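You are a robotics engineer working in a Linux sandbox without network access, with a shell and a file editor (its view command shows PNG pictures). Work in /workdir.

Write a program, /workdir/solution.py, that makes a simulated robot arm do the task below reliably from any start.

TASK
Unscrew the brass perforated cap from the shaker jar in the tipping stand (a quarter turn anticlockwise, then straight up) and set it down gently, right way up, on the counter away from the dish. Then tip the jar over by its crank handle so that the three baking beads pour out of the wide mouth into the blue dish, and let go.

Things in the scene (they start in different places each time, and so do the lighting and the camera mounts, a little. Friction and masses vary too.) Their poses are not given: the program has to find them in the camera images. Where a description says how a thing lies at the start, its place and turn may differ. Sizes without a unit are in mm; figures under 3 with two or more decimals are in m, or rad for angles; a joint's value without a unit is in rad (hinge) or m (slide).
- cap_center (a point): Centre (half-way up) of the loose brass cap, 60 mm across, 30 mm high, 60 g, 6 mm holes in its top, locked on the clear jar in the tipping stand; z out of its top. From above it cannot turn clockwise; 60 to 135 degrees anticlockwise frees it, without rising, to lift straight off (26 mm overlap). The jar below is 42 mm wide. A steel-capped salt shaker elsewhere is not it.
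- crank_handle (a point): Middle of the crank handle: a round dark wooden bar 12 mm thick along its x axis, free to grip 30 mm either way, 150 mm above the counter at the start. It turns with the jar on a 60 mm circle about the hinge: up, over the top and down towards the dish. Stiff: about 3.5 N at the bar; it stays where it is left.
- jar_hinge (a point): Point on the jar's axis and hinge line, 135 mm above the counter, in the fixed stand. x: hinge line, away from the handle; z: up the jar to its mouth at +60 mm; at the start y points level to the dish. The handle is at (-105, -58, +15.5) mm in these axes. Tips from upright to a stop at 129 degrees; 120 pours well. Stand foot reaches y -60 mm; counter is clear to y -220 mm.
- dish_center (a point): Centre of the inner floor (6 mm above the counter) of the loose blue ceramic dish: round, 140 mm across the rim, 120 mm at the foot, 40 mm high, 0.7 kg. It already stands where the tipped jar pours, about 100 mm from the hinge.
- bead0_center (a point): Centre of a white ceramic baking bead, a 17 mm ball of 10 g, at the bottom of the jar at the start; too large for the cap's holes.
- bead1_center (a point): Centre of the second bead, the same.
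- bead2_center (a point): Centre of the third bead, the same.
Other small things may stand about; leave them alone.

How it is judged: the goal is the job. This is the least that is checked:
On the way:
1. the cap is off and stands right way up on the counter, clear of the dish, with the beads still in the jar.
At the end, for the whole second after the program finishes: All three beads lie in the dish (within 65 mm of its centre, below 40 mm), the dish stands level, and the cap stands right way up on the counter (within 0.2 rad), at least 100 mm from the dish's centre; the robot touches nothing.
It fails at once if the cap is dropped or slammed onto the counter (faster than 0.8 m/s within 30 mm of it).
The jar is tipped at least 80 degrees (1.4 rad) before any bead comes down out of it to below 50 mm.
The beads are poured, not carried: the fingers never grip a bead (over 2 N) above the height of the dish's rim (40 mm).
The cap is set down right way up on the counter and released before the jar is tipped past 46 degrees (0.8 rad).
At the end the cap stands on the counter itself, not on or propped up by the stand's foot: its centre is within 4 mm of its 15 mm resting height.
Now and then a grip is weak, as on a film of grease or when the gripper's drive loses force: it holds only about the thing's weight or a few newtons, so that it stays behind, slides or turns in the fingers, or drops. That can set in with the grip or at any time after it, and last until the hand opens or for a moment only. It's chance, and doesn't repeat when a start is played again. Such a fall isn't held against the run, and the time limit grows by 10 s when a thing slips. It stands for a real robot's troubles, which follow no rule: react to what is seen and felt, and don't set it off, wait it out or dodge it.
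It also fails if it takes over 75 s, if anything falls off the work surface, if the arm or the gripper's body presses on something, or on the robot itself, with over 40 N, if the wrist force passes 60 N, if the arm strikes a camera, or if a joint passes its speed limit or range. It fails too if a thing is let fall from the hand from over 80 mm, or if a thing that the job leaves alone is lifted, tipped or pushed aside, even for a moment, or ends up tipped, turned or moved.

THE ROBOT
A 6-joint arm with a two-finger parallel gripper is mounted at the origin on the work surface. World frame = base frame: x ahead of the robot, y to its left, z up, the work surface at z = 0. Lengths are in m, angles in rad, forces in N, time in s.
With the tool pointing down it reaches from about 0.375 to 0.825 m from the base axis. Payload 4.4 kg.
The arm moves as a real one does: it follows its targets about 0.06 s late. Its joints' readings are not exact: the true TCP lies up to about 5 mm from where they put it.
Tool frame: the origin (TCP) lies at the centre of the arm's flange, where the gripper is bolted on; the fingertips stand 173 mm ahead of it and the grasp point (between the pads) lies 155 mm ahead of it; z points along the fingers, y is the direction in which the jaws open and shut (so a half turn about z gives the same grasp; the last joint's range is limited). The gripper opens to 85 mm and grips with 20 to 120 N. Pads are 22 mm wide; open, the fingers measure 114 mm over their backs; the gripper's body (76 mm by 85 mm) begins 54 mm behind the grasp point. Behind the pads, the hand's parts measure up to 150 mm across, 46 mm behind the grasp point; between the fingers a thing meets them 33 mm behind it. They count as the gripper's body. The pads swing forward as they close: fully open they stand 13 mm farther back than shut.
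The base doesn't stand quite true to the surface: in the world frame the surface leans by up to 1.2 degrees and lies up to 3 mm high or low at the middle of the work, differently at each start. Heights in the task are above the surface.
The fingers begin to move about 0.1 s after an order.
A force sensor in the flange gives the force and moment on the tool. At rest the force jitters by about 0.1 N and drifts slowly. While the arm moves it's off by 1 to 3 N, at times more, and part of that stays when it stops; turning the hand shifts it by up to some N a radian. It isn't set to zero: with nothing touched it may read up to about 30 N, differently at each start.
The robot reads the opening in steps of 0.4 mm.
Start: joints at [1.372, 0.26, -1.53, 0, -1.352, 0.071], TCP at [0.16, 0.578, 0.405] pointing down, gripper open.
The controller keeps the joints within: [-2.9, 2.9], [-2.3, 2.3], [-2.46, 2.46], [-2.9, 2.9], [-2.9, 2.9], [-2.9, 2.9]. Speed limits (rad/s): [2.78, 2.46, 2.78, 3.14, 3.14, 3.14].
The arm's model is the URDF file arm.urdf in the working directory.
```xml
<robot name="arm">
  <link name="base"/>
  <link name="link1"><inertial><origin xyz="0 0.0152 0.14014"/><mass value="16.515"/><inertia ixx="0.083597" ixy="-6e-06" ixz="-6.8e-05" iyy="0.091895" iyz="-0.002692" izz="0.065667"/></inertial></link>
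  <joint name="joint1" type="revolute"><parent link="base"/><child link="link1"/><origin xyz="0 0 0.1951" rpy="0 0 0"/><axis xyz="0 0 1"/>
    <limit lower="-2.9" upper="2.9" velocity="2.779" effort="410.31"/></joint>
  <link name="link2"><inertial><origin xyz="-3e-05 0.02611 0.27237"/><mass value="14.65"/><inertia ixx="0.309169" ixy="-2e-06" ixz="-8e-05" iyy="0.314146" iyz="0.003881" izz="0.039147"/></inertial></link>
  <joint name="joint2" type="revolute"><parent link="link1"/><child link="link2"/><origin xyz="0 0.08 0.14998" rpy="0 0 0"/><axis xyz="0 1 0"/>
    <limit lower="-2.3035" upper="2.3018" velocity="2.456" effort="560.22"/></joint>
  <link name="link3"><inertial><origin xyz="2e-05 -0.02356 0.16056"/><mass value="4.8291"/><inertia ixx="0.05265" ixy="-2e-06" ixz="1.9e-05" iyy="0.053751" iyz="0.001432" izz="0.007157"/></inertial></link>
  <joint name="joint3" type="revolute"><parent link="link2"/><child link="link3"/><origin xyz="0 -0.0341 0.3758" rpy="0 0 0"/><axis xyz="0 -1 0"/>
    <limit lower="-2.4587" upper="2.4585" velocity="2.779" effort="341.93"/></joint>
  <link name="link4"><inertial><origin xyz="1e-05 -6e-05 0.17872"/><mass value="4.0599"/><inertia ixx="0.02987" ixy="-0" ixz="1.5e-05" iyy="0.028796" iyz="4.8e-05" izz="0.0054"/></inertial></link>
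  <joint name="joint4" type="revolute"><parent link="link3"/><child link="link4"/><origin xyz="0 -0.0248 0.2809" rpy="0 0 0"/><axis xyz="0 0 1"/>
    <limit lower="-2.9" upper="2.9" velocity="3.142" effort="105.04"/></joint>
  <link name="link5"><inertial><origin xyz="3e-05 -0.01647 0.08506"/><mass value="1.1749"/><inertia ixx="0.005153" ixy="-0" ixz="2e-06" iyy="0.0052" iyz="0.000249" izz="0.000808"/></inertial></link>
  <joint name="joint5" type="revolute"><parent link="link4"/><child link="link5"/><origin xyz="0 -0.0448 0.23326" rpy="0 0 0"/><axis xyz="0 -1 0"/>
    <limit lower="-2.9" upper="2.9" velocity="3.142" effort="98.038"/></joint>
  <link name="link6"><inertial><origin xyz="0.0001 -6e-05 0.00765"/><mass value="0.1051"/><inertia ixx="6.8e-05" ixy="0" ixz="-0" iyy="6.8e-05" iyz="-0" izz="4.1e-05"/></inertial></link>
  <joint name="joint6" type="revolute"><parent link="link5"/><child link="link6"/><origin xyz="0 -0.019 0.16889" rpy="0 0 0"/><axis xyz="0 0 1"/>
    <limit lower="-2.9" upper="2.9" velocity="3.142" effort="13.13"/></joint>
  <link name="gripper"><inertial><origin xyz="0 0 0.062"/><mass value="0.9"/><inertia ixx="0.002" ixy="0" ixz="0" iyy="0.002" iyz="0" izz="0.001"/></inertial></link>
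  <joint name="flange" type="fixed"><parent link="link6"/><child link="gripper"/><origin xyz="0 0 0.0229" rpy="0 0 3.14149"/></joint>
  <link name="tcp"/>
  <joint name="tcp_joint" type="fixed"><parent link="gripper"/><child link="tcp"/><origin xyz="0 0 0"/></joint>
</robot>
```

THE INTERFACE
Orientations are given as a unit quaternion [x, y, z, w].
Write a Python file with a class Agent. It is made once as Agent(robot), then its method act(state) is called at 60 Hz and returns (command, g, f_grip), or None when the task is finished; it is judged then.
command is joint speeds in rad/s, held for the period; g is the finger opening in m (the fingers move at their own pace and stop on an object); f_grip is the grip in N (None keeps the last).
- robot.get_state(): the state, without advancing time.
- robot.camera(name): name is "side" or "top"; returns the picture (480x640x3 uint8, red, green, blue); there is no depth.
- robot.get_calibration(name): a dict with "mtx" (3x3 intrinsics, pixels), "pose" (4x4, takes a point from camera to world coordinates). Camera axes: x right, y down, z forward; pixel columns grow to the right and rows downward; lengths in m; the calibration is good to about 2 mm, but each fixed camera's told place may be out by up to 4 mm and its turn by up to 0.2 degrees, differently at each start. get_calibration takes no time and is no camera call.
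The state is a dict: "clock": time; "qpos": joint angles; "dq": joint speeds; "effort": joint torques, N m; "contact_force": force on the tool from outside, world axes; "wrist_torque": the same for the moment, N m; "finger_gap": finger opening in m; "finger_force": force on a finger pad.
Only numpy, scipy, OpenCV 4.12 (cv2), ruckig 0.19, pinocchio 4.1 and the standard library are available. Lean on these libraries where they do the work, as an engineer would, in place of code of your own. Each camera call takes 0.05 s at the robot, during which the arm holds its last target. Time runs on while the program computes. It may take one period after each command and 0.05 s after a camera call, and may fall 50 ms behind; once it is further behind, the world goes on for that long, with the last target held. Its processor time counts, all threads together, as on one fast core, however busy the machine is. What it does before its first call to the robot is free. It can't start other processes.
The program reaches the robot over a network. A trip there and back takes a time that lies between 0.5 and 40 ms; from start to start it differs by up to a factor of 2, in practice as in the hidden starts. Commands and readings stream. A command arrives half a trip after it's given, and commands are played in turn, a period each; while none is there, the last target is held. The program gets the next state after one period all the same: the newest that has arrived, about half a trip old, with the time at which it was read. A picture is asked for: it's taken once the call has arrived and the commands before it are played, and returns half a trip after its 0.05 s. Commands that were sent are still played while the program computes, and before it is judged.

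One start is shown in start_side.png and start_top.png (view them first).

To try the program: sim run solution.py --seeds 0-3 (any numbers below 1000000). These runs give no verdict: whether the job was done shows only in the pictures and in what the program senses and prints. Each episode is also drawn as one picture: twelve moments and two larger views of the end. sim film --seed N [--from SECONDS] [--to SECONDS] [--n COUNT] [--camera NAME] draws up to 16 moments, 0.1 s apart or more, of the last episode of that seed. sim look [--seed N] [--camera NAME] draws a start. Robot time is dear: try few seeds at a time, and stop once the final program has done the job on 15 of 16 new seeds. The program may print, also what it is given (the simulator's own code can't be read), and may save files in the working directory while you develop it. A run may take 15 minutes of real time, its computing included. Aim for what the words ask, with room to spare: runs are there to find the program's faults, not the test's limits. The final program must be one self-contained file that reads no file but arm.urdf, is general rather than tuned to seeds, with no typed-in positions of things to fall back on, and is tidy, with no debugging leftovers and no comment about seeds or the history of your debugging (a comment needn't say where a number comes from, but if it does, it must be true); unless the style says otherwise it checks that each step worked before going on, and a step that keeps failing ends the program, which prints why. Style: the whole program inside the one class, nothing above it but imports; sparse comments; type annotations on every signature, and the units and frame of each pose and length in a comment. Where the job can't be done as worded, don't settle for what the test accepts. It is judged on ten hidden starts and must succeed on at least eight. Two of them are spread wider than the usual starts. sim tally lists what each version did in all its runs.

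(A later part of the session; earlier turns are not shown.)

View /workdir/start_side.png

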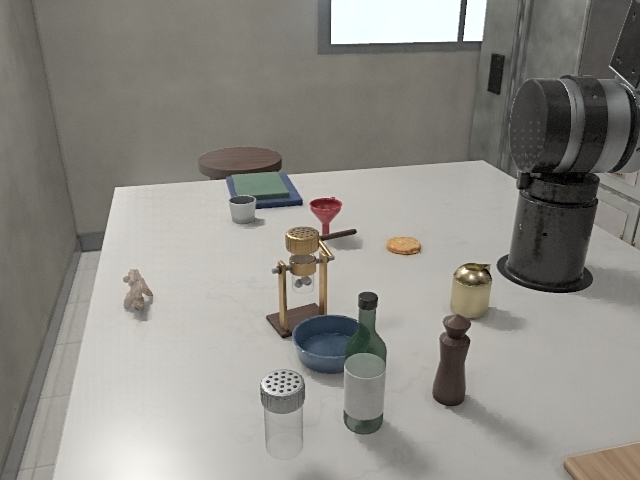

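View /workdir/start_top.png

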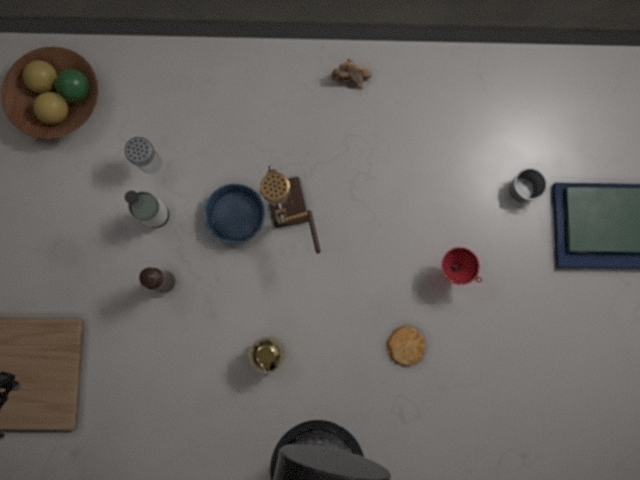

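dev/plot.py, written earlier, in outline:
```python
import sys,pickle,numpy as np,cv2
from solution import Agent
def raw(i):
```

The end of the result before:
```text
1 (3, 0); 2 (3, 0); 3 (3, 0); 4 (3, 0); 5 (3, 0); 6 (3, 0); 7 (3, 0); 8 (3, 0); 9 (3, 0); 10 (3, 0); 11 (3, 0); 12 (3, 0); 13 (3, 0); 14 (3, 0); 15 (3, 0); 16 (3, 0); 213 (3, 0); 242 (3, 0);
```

```bash
cd /workdir; md5sum solution.py; sim run solution.py --seeds 1000-1015 | tee logs/final.txt | grep -v -e drawn -e printed:
cat > dev/ends.py <<'E'
import cv2,glob,numpy as np,sys
T=[]
for s in range(int(sys.argv[1]),int(sys.argv[2])+1):
    im=cv2.imread(sorted(glob.glob(f'pics/film_*_{s}.png'))[-1]); c=np.hstack([im[745:1015,110:490],im[800:1070,700:1080]]); c=cv2.resize(c,None,fx=1.25,fy=1.25); cv2.putText(c,str(s),(5,20),0,.7,(0,0,255),2); T.append(c)
for k in range(0,len(T),8): cv2.imwrite(f'pics/ends{k//8}.png',np.vstack([np.hstack(T[i:i+2]) for i in range(k,k+8,2)]))
E
python3 dev/ends.py 1000 1015
```

View /workdir/pics/ends0.png

View /workdir/pics/ends1.png

```text
3e1a37666df70d8a4f368cbadd2fe060  solution.py
seed 1000: ran (41.88 s, 0.66 s of it while the program computed)
  peaks (forces smoothed over 0.04 s; joint_speed as a share of its limit): {'wrist_N': 24.04, 'joint_speed': 0.71}
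    24.1 s: the cap stands on the counter.
    40.4 s: the jar is tipped 119 degrees; 3 beads lie in the dish.
seed 1001: ran (42.98 s, 1.0 s of it while the program computed)
  peaks (forces smoothed over 0.04 s; joint_speed as a share of its limit): {'wrist_N': 21.19, 'joint_speed': 0.71}
    25.1 s: the cap stands on the counter.
    41.5 s: the jar is tipped 114 degrees; 3 beads lie in the dish.
seed 1002: ran (42.13 s, 0.74 s of it while the program computed)
  peaks (forces smoothed over 0.04 s; joint_speed as a share of its limit): {'wrist_N': 29.51, 'joint_speed': 0.71}
    24.8 s: the cap stands on the counter.
    40.7 s: the jar is tipped 120 degrees; 3 beads lie in the dish.
seed 1003: ran (42.54 s, 0.67 s of it while the program computed)
  peaks (forces smoothed over 0.04 s; joint_speed as a share of its limit): {'wrist_N': 21.91, 'joint_speed': 0.71}
    24.8 s: the cap stands on the counter.
    41.0 s: the jar is tipped 114 degrees; 3 beads lie in the dish.
seed 1004: ran (42.27 s, 0.67 s of it while the program computed)
  peaks (forces smoothed over 0.04 s; joint_speed as a share of its limit): {'wrist_N': 29.51, 'joint_speed': 0.71}
    24.8 s: the cap stands on the counter.
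    40.8 s: the jar is tipped 113 degrees; 3 beads lie in the dish.
seed 1005: ran (42.0 s, 0.63 s of it while the program computed)
  peaks (forces smoothed over 0.04 s; joint_speed as a share of its limit): {'wrist_N': 30.88, 'joint_speed': 0.71}
    24.6 s: the cap stands on the counter.
    40.5 s: the jar is tipped 120 degrees; 3 beads lie in the dish.
seed 1006: ran (42.68 s, 0.56 s of it while the program computed)
  peaks (forces smoothed over 0.04 s; joint_speed as a share of its limit): {'wrist_N': 26.53, 'joint_speed': 0.71}
    25.1 s: the cap stands on the counter.
    41.2 s: the jar is tipped 117 degrees; 3 beads lie in the dish.
seed 1007: ran (42.16 s, 0.64 s of it while the program computed)
  peaks (forces smoothed over 0.04 s; joint_speed as a share of its limit): {'wrist_N': 25.17, 'joint_speed': 0.71}
    24.5 s: the cap stands on the counter.
    40.7 s: the jar is tipped 113 degrees; 3 beads lie in the dish.
seed 1008: ran (42.33 s, 0.59 s of it while the program computed)
  peaks (forces smoothed over 0.04 s; joint_speed as a share of its limit): {'wrist_N': 26.72, 'joint_speed': 0.71}
    24.9 s: the cap stands on the counter.
    40.9 s: the jar is tipped 117 degrees; 3 beads lie in the dish.
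seed 1009: ran (42.38 s, 0.61 s of it while the program computed)
  peaks (forces smoothed over 0.04 s; joint_speed as a share of its limit): {'wrist_N': 35.73, 'joint_speed': 0.71}
    24.9 s: the cap stands on the counter.
    40.9 s: the jar is tipped 114 degrees; 3 beads lie in the dish.
seed 1010: ran (42.07 s, 0.57 s of it while the program computed)
  peaks (forces smoothed over 0.04 s; joint_speed as a share of its limit): {'wrist_N': 30.17, 'joint_speed': 0.71}
    24.6 s: the cap stands on the counter.
    40.6 s: the jar is tipped 114 degrees; 3 beads lie in the dish.
seed 1011: ran (45.6 s, 0.73 s of it while the program computed)
  peaks (forces smoothed over 0.04 s; joint_speed as a share of its limit): {'wrist_N': 25.16, 'joint_speed': 0.71}
    11.6 s: the grip on the cap is weak or the cap is still locked; gripping again.
    27.9 s: the cap stands on the counter.
    44.1 s: the jar is tipped 121 degrees; 3 beads lie in the dish.
seed 1012: ran (41.3 s, 0.55 s of it while the program computed)
  peaks (forces smoothed over 0.04 s; joint_speed as a share of its limit): {'wrist_N': 31.78, 'joint_speed': 0.71}
    24.1 s: the cap stands on the counter.
    39.8 s: the jar is tipped 121 degrees; 3 beads lie in the dish.
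seed 1013: ran (42.84 s, 0.88 s of it while the program computed)
  peaks (forces smoothed over 0.04 s; joint_speed as a share of its limit): {'wrist_N': 25.61, 'joint_speed': 0.72}
    25.4 s: the cap stands on the counter.
    41.3 s: the jar is tipped 117 degrees; 3 beads lie in the dish.
seed 1014: ran (41.62 s, 0.6 s of it while the program computed)
  peaks (forces smoothed over 0.04 s; joint_speed as a share of its limit): {'wrist_N': 37.39, 'joint_speed': 0.71}
    23.9 s: the cap stands on the counter.
    40.2 s: the jar is tipped 114 degrees; 3 beads lie in the dish.
seed 1015: ran (42.08 s, 0.73 s of it while the program computed)
  peaks (forces smoothed over 0.04 s; joint_speed as a share of its limit): {'wrist_N': 25.1, 'joint_speed': 0.71}
    24.6 s: the cap stands on the counter.
    40.6 s: the jar is tipped 118 degrees; 3 beads lie in the dish.
16 run
```

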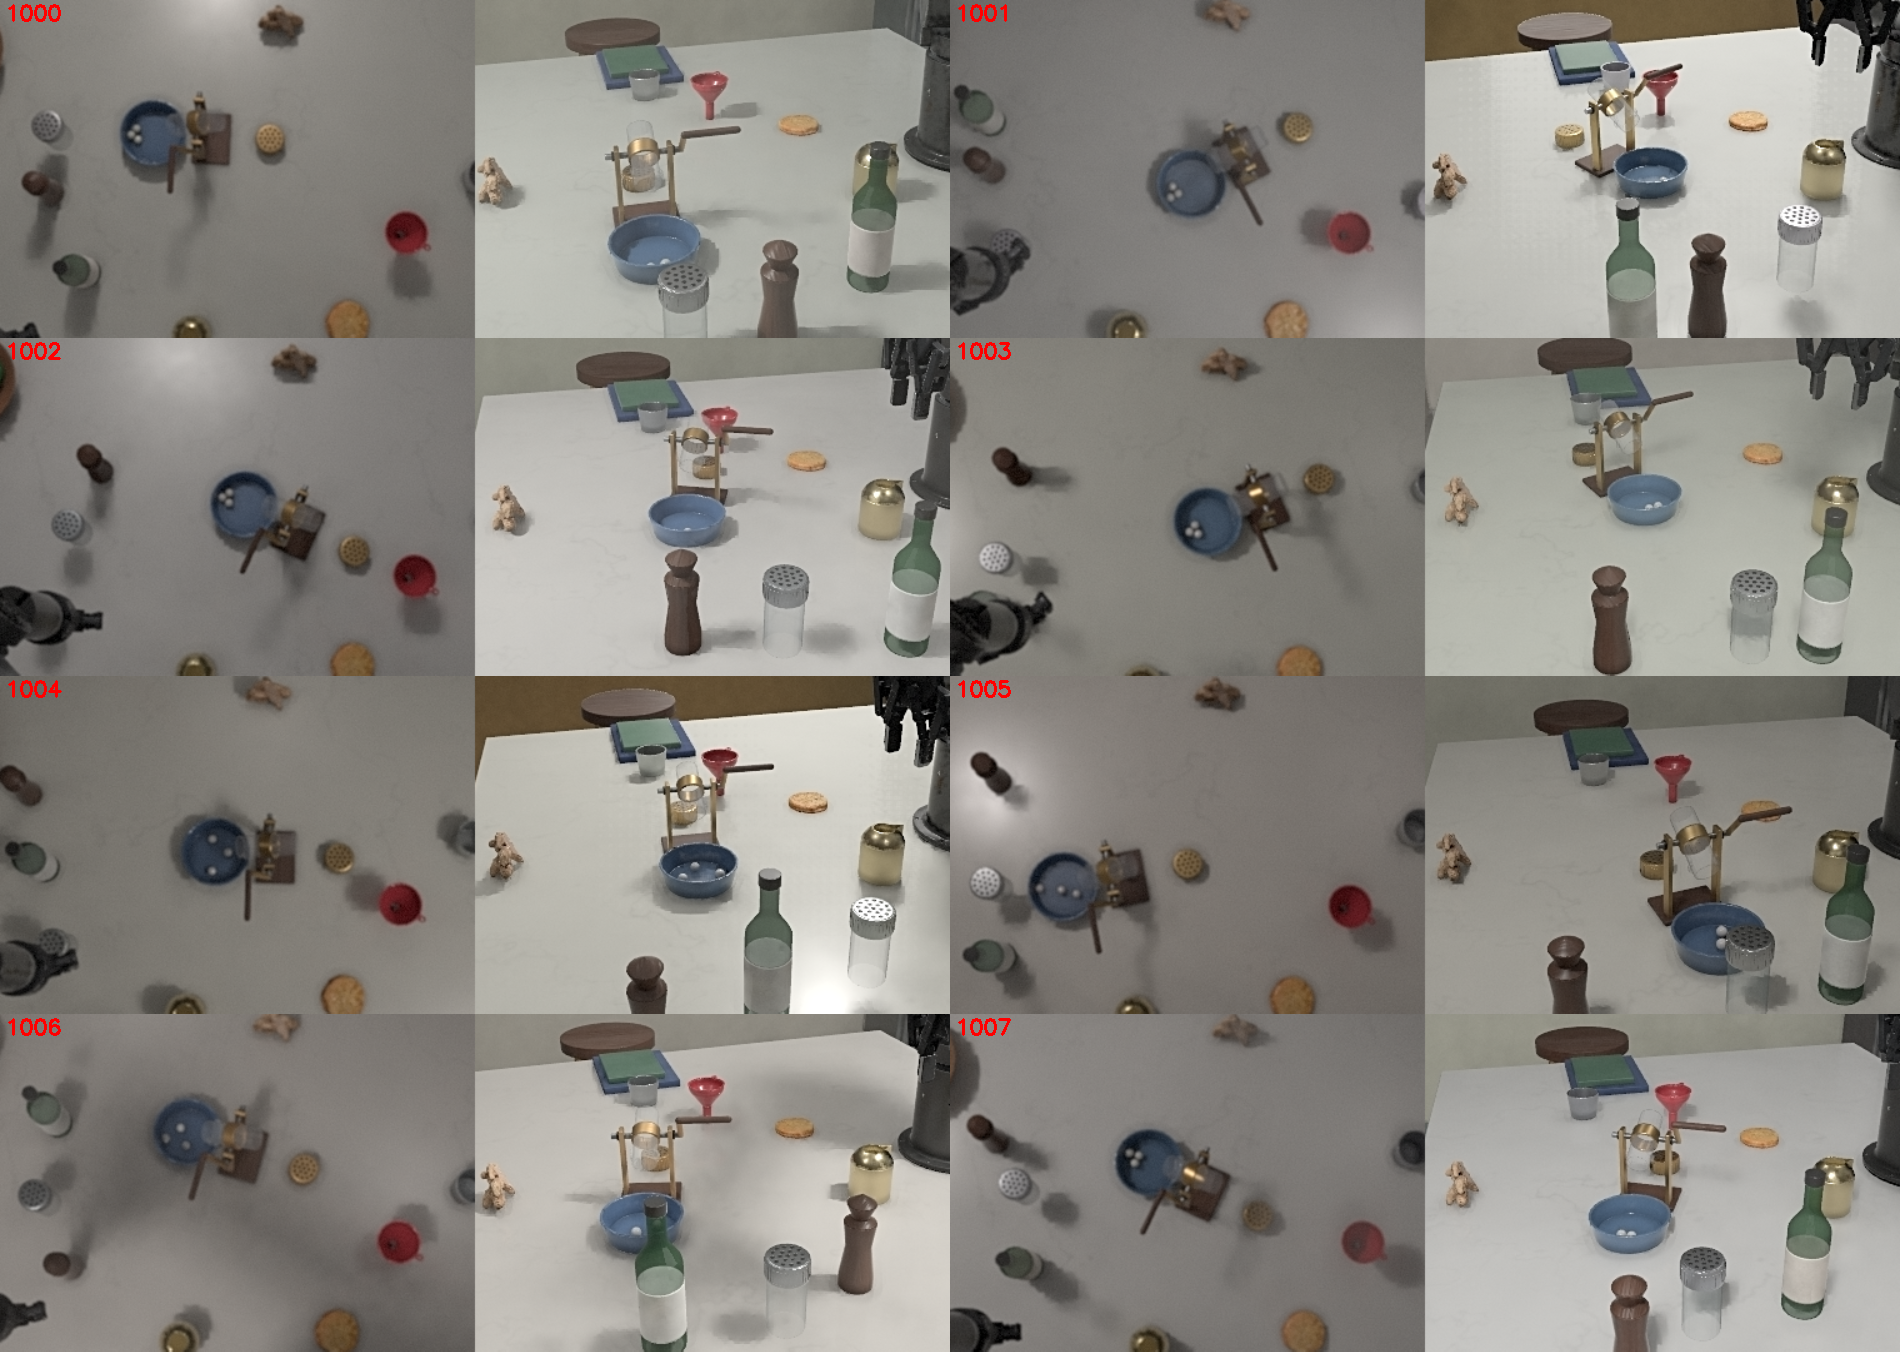

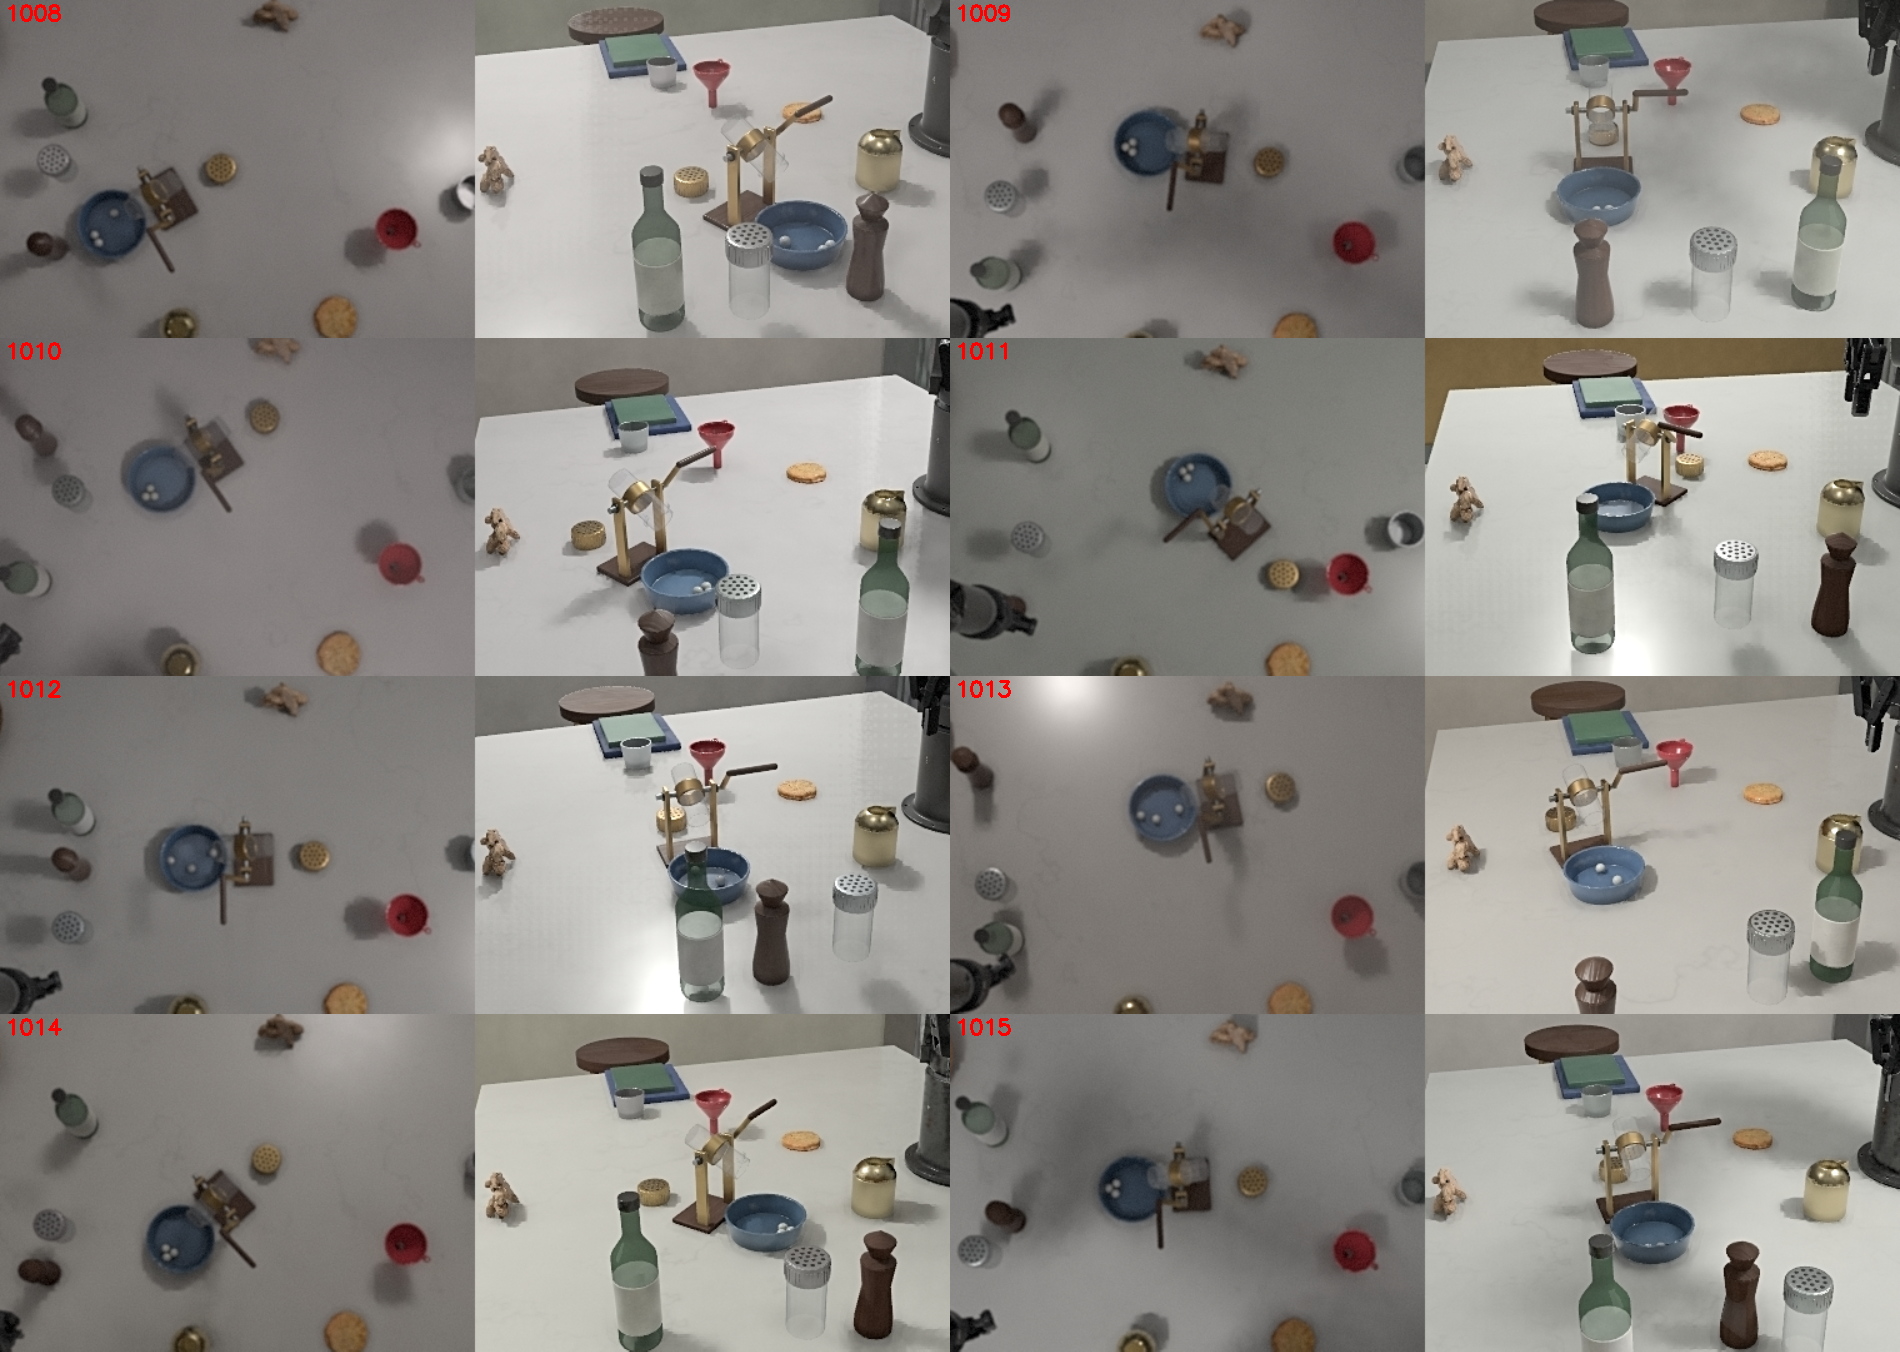

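```bash
cd /workdir; a=$(sim film --seed 1008 --from 25 --to 41 --n 12 --camera side | awk '{print $2}'); b=$(sim film --seed 1011 --from 19 --to 35 --n 12 --camera side| awk '{print $2}'); python3 -c "
import cv2,numpy as np
cv2.imwrite('pics/z.png',np.vstack([cv2.imread('$a'),cv2.imread('$b')]))"; sim tally; md5sum solution.py
```

View /workdir/pics/z.png

```text
versions 1-2: 16 runs
version 3, dev/logged.py: 1 runs, on seeds 0; peak wrist force 60 N, highest fall 0 mm, largest shift of a thing to be left alone 0 mm
version 4, dev/logged.py: 1 runs, on seeds 0; peak wrist force 71 N, highest fall 0 mm, largest shift of a thing to be left alone 0 mm
version 5, dev/logged.py: 1 runs, on seeds 0; peak wrist force 26 N, highest fall 109 mm, largest shift of a thing to be left alone 0 mm
version 6, dev/logged.py: 1 runs, on seeds 1; peak wrist force 37 N, highest fall 0 mm, largest shift of a thing to be left alone 0 mm
version 7, dev/logged.py: 4 runs, on seeds 1-4; peak wrist force 28 N, highest fall 105 mm, largest shift of a thing to be left alone 0 mm
version 8, dev/logged.py: 1 runs, on seeds 5; peak wrist force 37 N, highest fall 74 mm, largest shift of a thing to be left alone 0 mm
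version 9, dev/logged.py: 1 runs, on seeds 6; peak wrist force 44 N, highest fall 76 mm, largest shift of a thing to be left alone 0 mm
version 10, dev/logged.py: 8 runs, on seeds 7-14; peak wrist force 35 N, highest fall 108 mm, largest shift of a thing to be left alone 0 mm
version 11, dev/logged.py: 1 runs, on seeds 15; peak wrist force 26 N, highest fall 101 mm, largest shift of a thing to be left alone 0 mm
version 12, dev/logged.py: 1 runs, on seeds 16; peak wrist force 29 N, highest fall 101 mm, largest shift of a thing to be left alone 0 mm
version 13, dev/logged.py: 2 runs, on seeds 213,242; peak wrist force 25 N, highest fall 84 mm, largest shift of a thing to be left alone 0 mm
version 14, solution.py as it stands: 16 runs, on seeds 1000-1015; peak wrist force 37 N, highest fall 108 mm, largest shift of a thing to be left alone 0 mm
3e1a37666df70d8a4f368cbadd2fe060  solution.py
```

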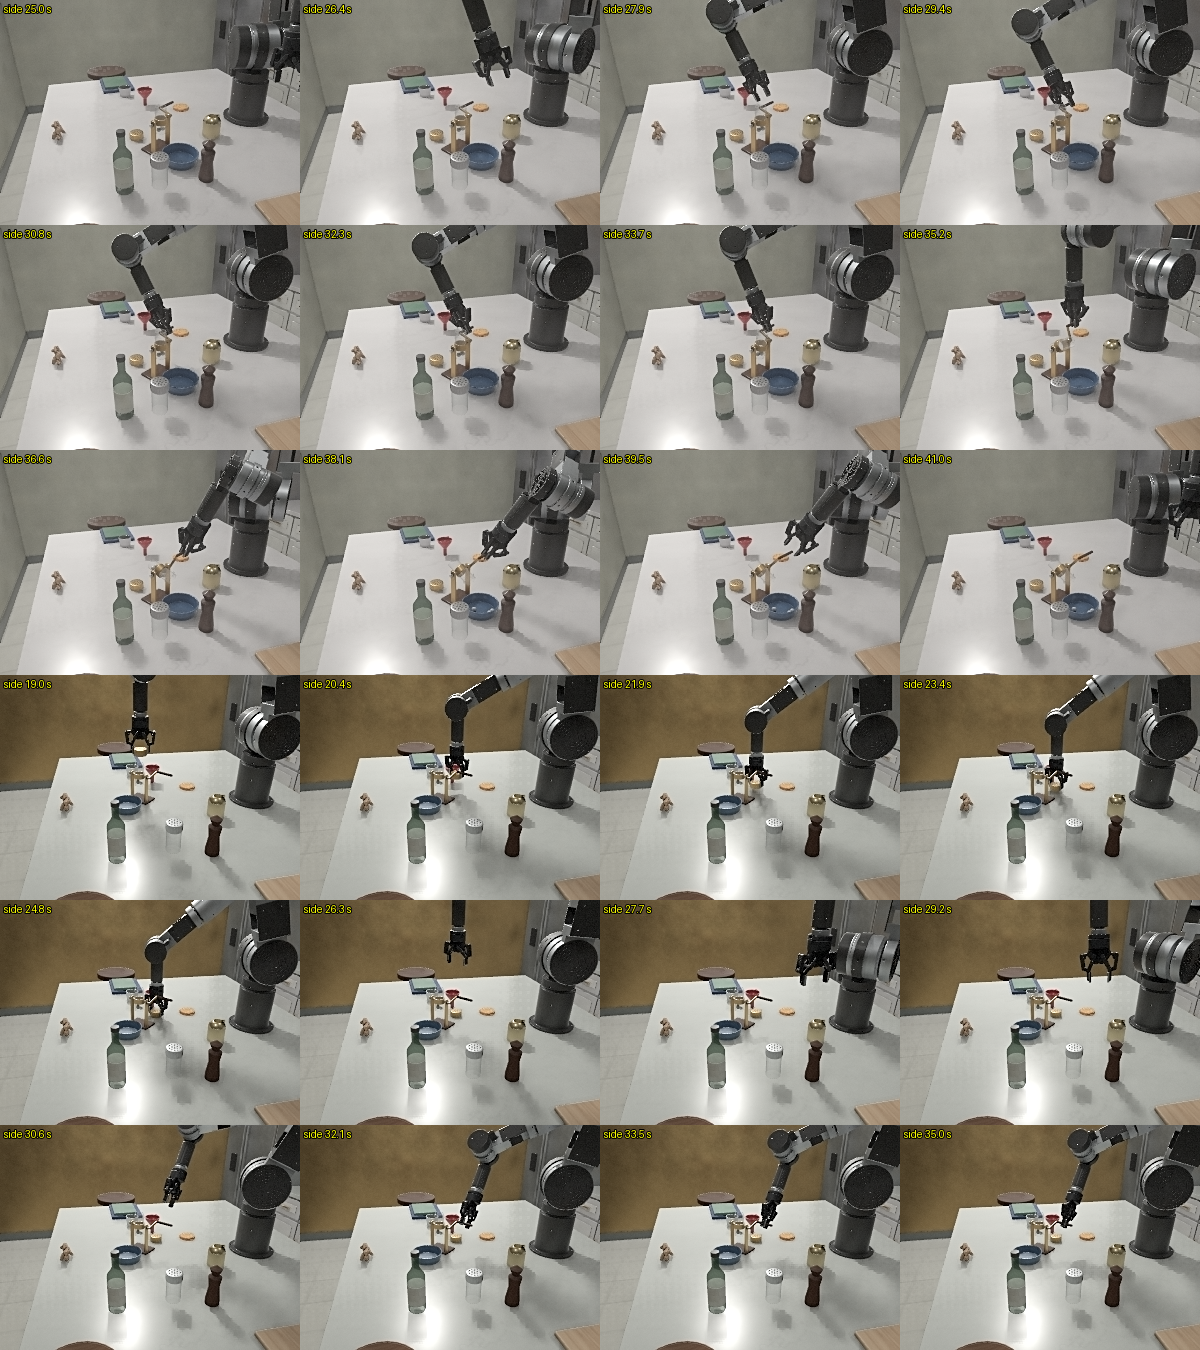

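```bash
cd /workdir; python3 - <<'E'
import sys; sys.path.insert(0,'dev')
from plot import *
for s in (0,5,6,15,16,213,242):
    L,D=load(s); m=np.array(['turn_crank' in n or 'crank/follow' in n for n in D['n']]); a=np.degrees(np.arctan2(D['p'][:,2],-D['p'][:,1]))%360-15
    print(s,[(k,round(float(D['t'][np.argmax(m&(a>k))]),2)) for k in (80,90,100,105,110,114)])
E
sim film --seed 1014 --from 35.3 --to 36.8 --n 16 --camera side;  sim film --seed 1014 --from 35.9 --to 36.2 --n 4 --camera side
```

```text
0 [(80, 35.77), (90, 37.13), (100, 37.72), (105, 37.93), (110, 38.18), (114, 38.4)]
5 [(80, 67.74), (90, 68.03), (100, 68.33), (105, 68.49), (110, 68.67), (114, 68.86)]
6 [(80, 73.3), (90, 73.62), (100, 73.97), (105, 74.17), (110, 74.42), (114, 75.0)]
15 [(80, 57.84), (90, 58.14), (100, 58.49), (105, 58.71), (110, 58.99), (114, 59.39)]
16 [(80, 61.19), (90, 61.52), (100, 61.84), (105, 62.02), (110, 62.19), (114, 62.39)]
213 [(80, 34.98), (90, 35.26), (100, 35.59), (105, 35.76), (110, 36.01), (114, 36.24)]
242 [(80, 35.1), (90, 35.38), (100, 35.73), (105, 35.93), (110, 36.2), (114, 36.47)]
picture: /workdir/pics/part_4_1014.png
picture: /workdir/pics/part_5_1014.png
```

View /workdir/pics/part_4_1014.png

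View /workdir/pics/part_5_1014.png

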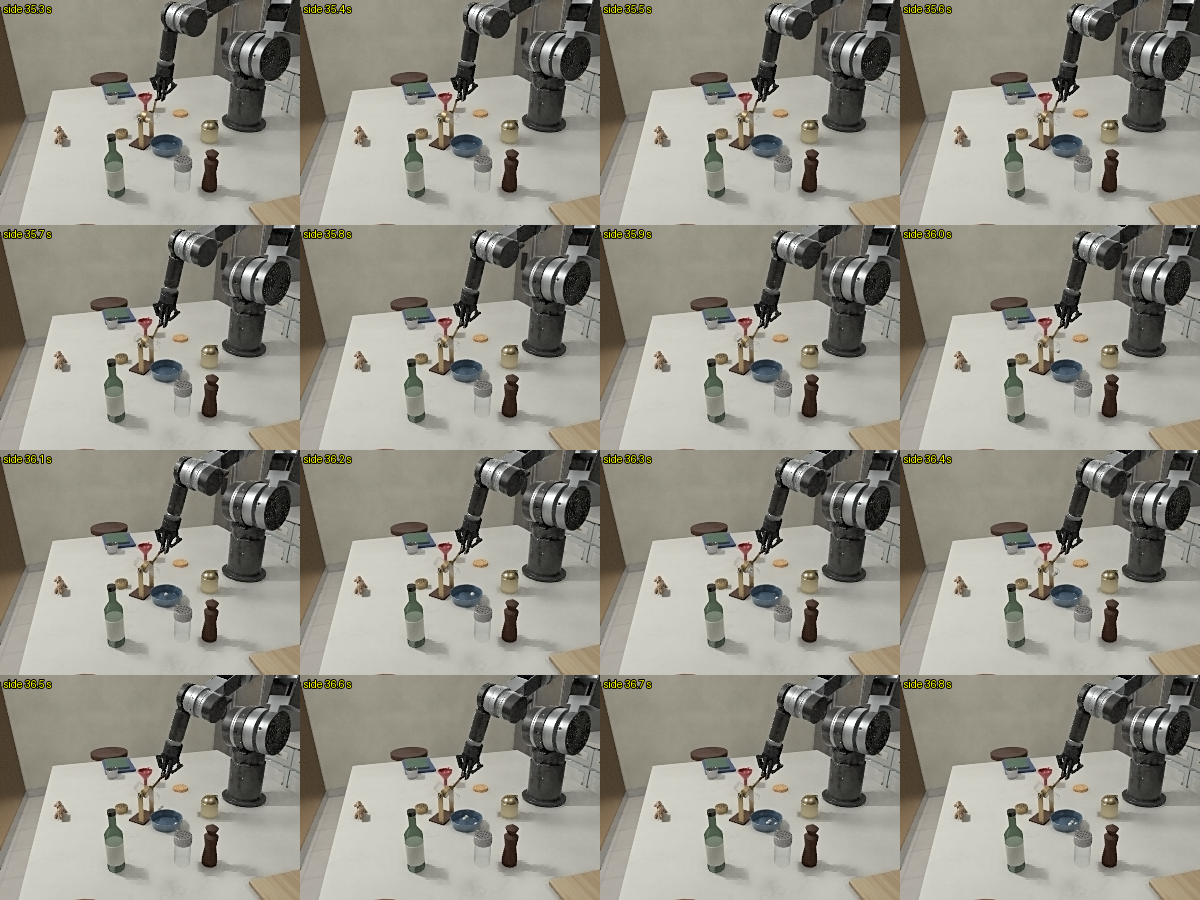

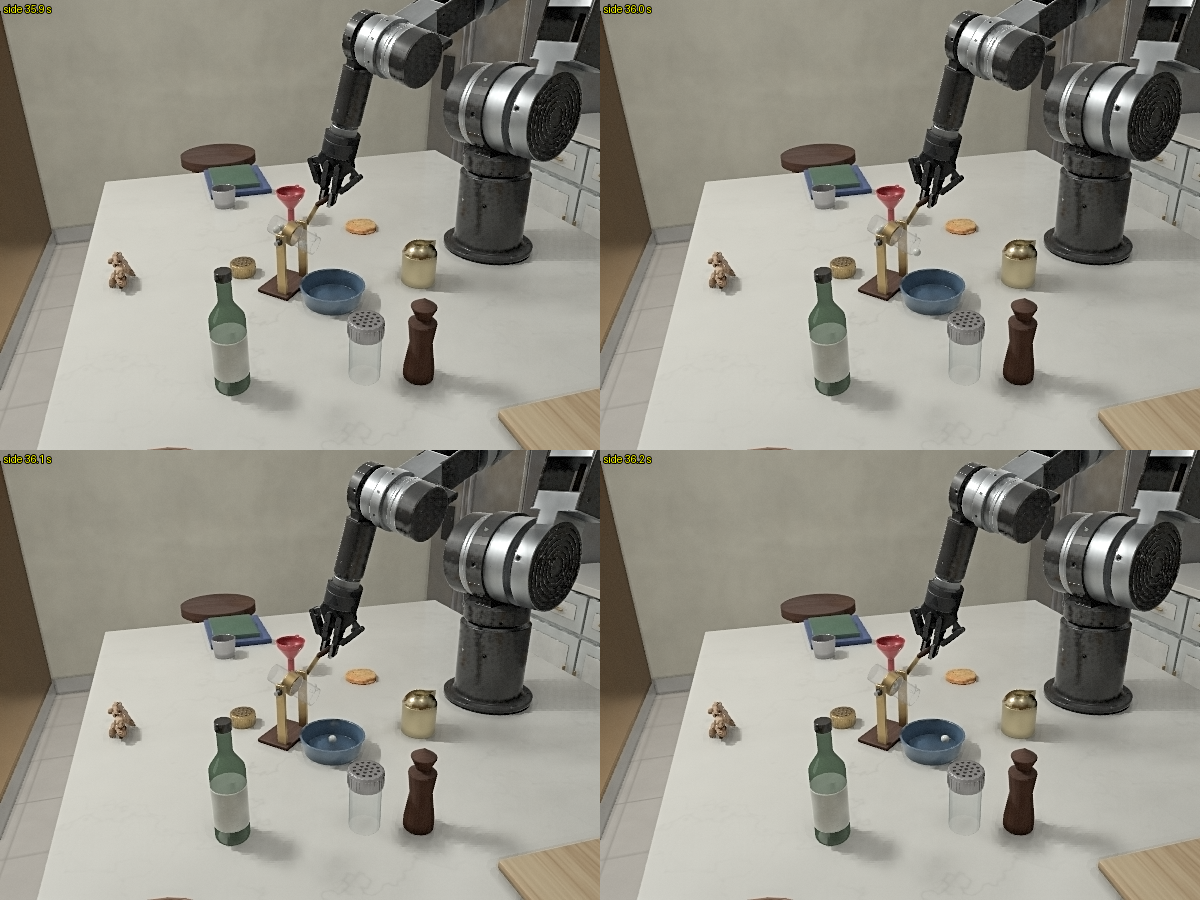

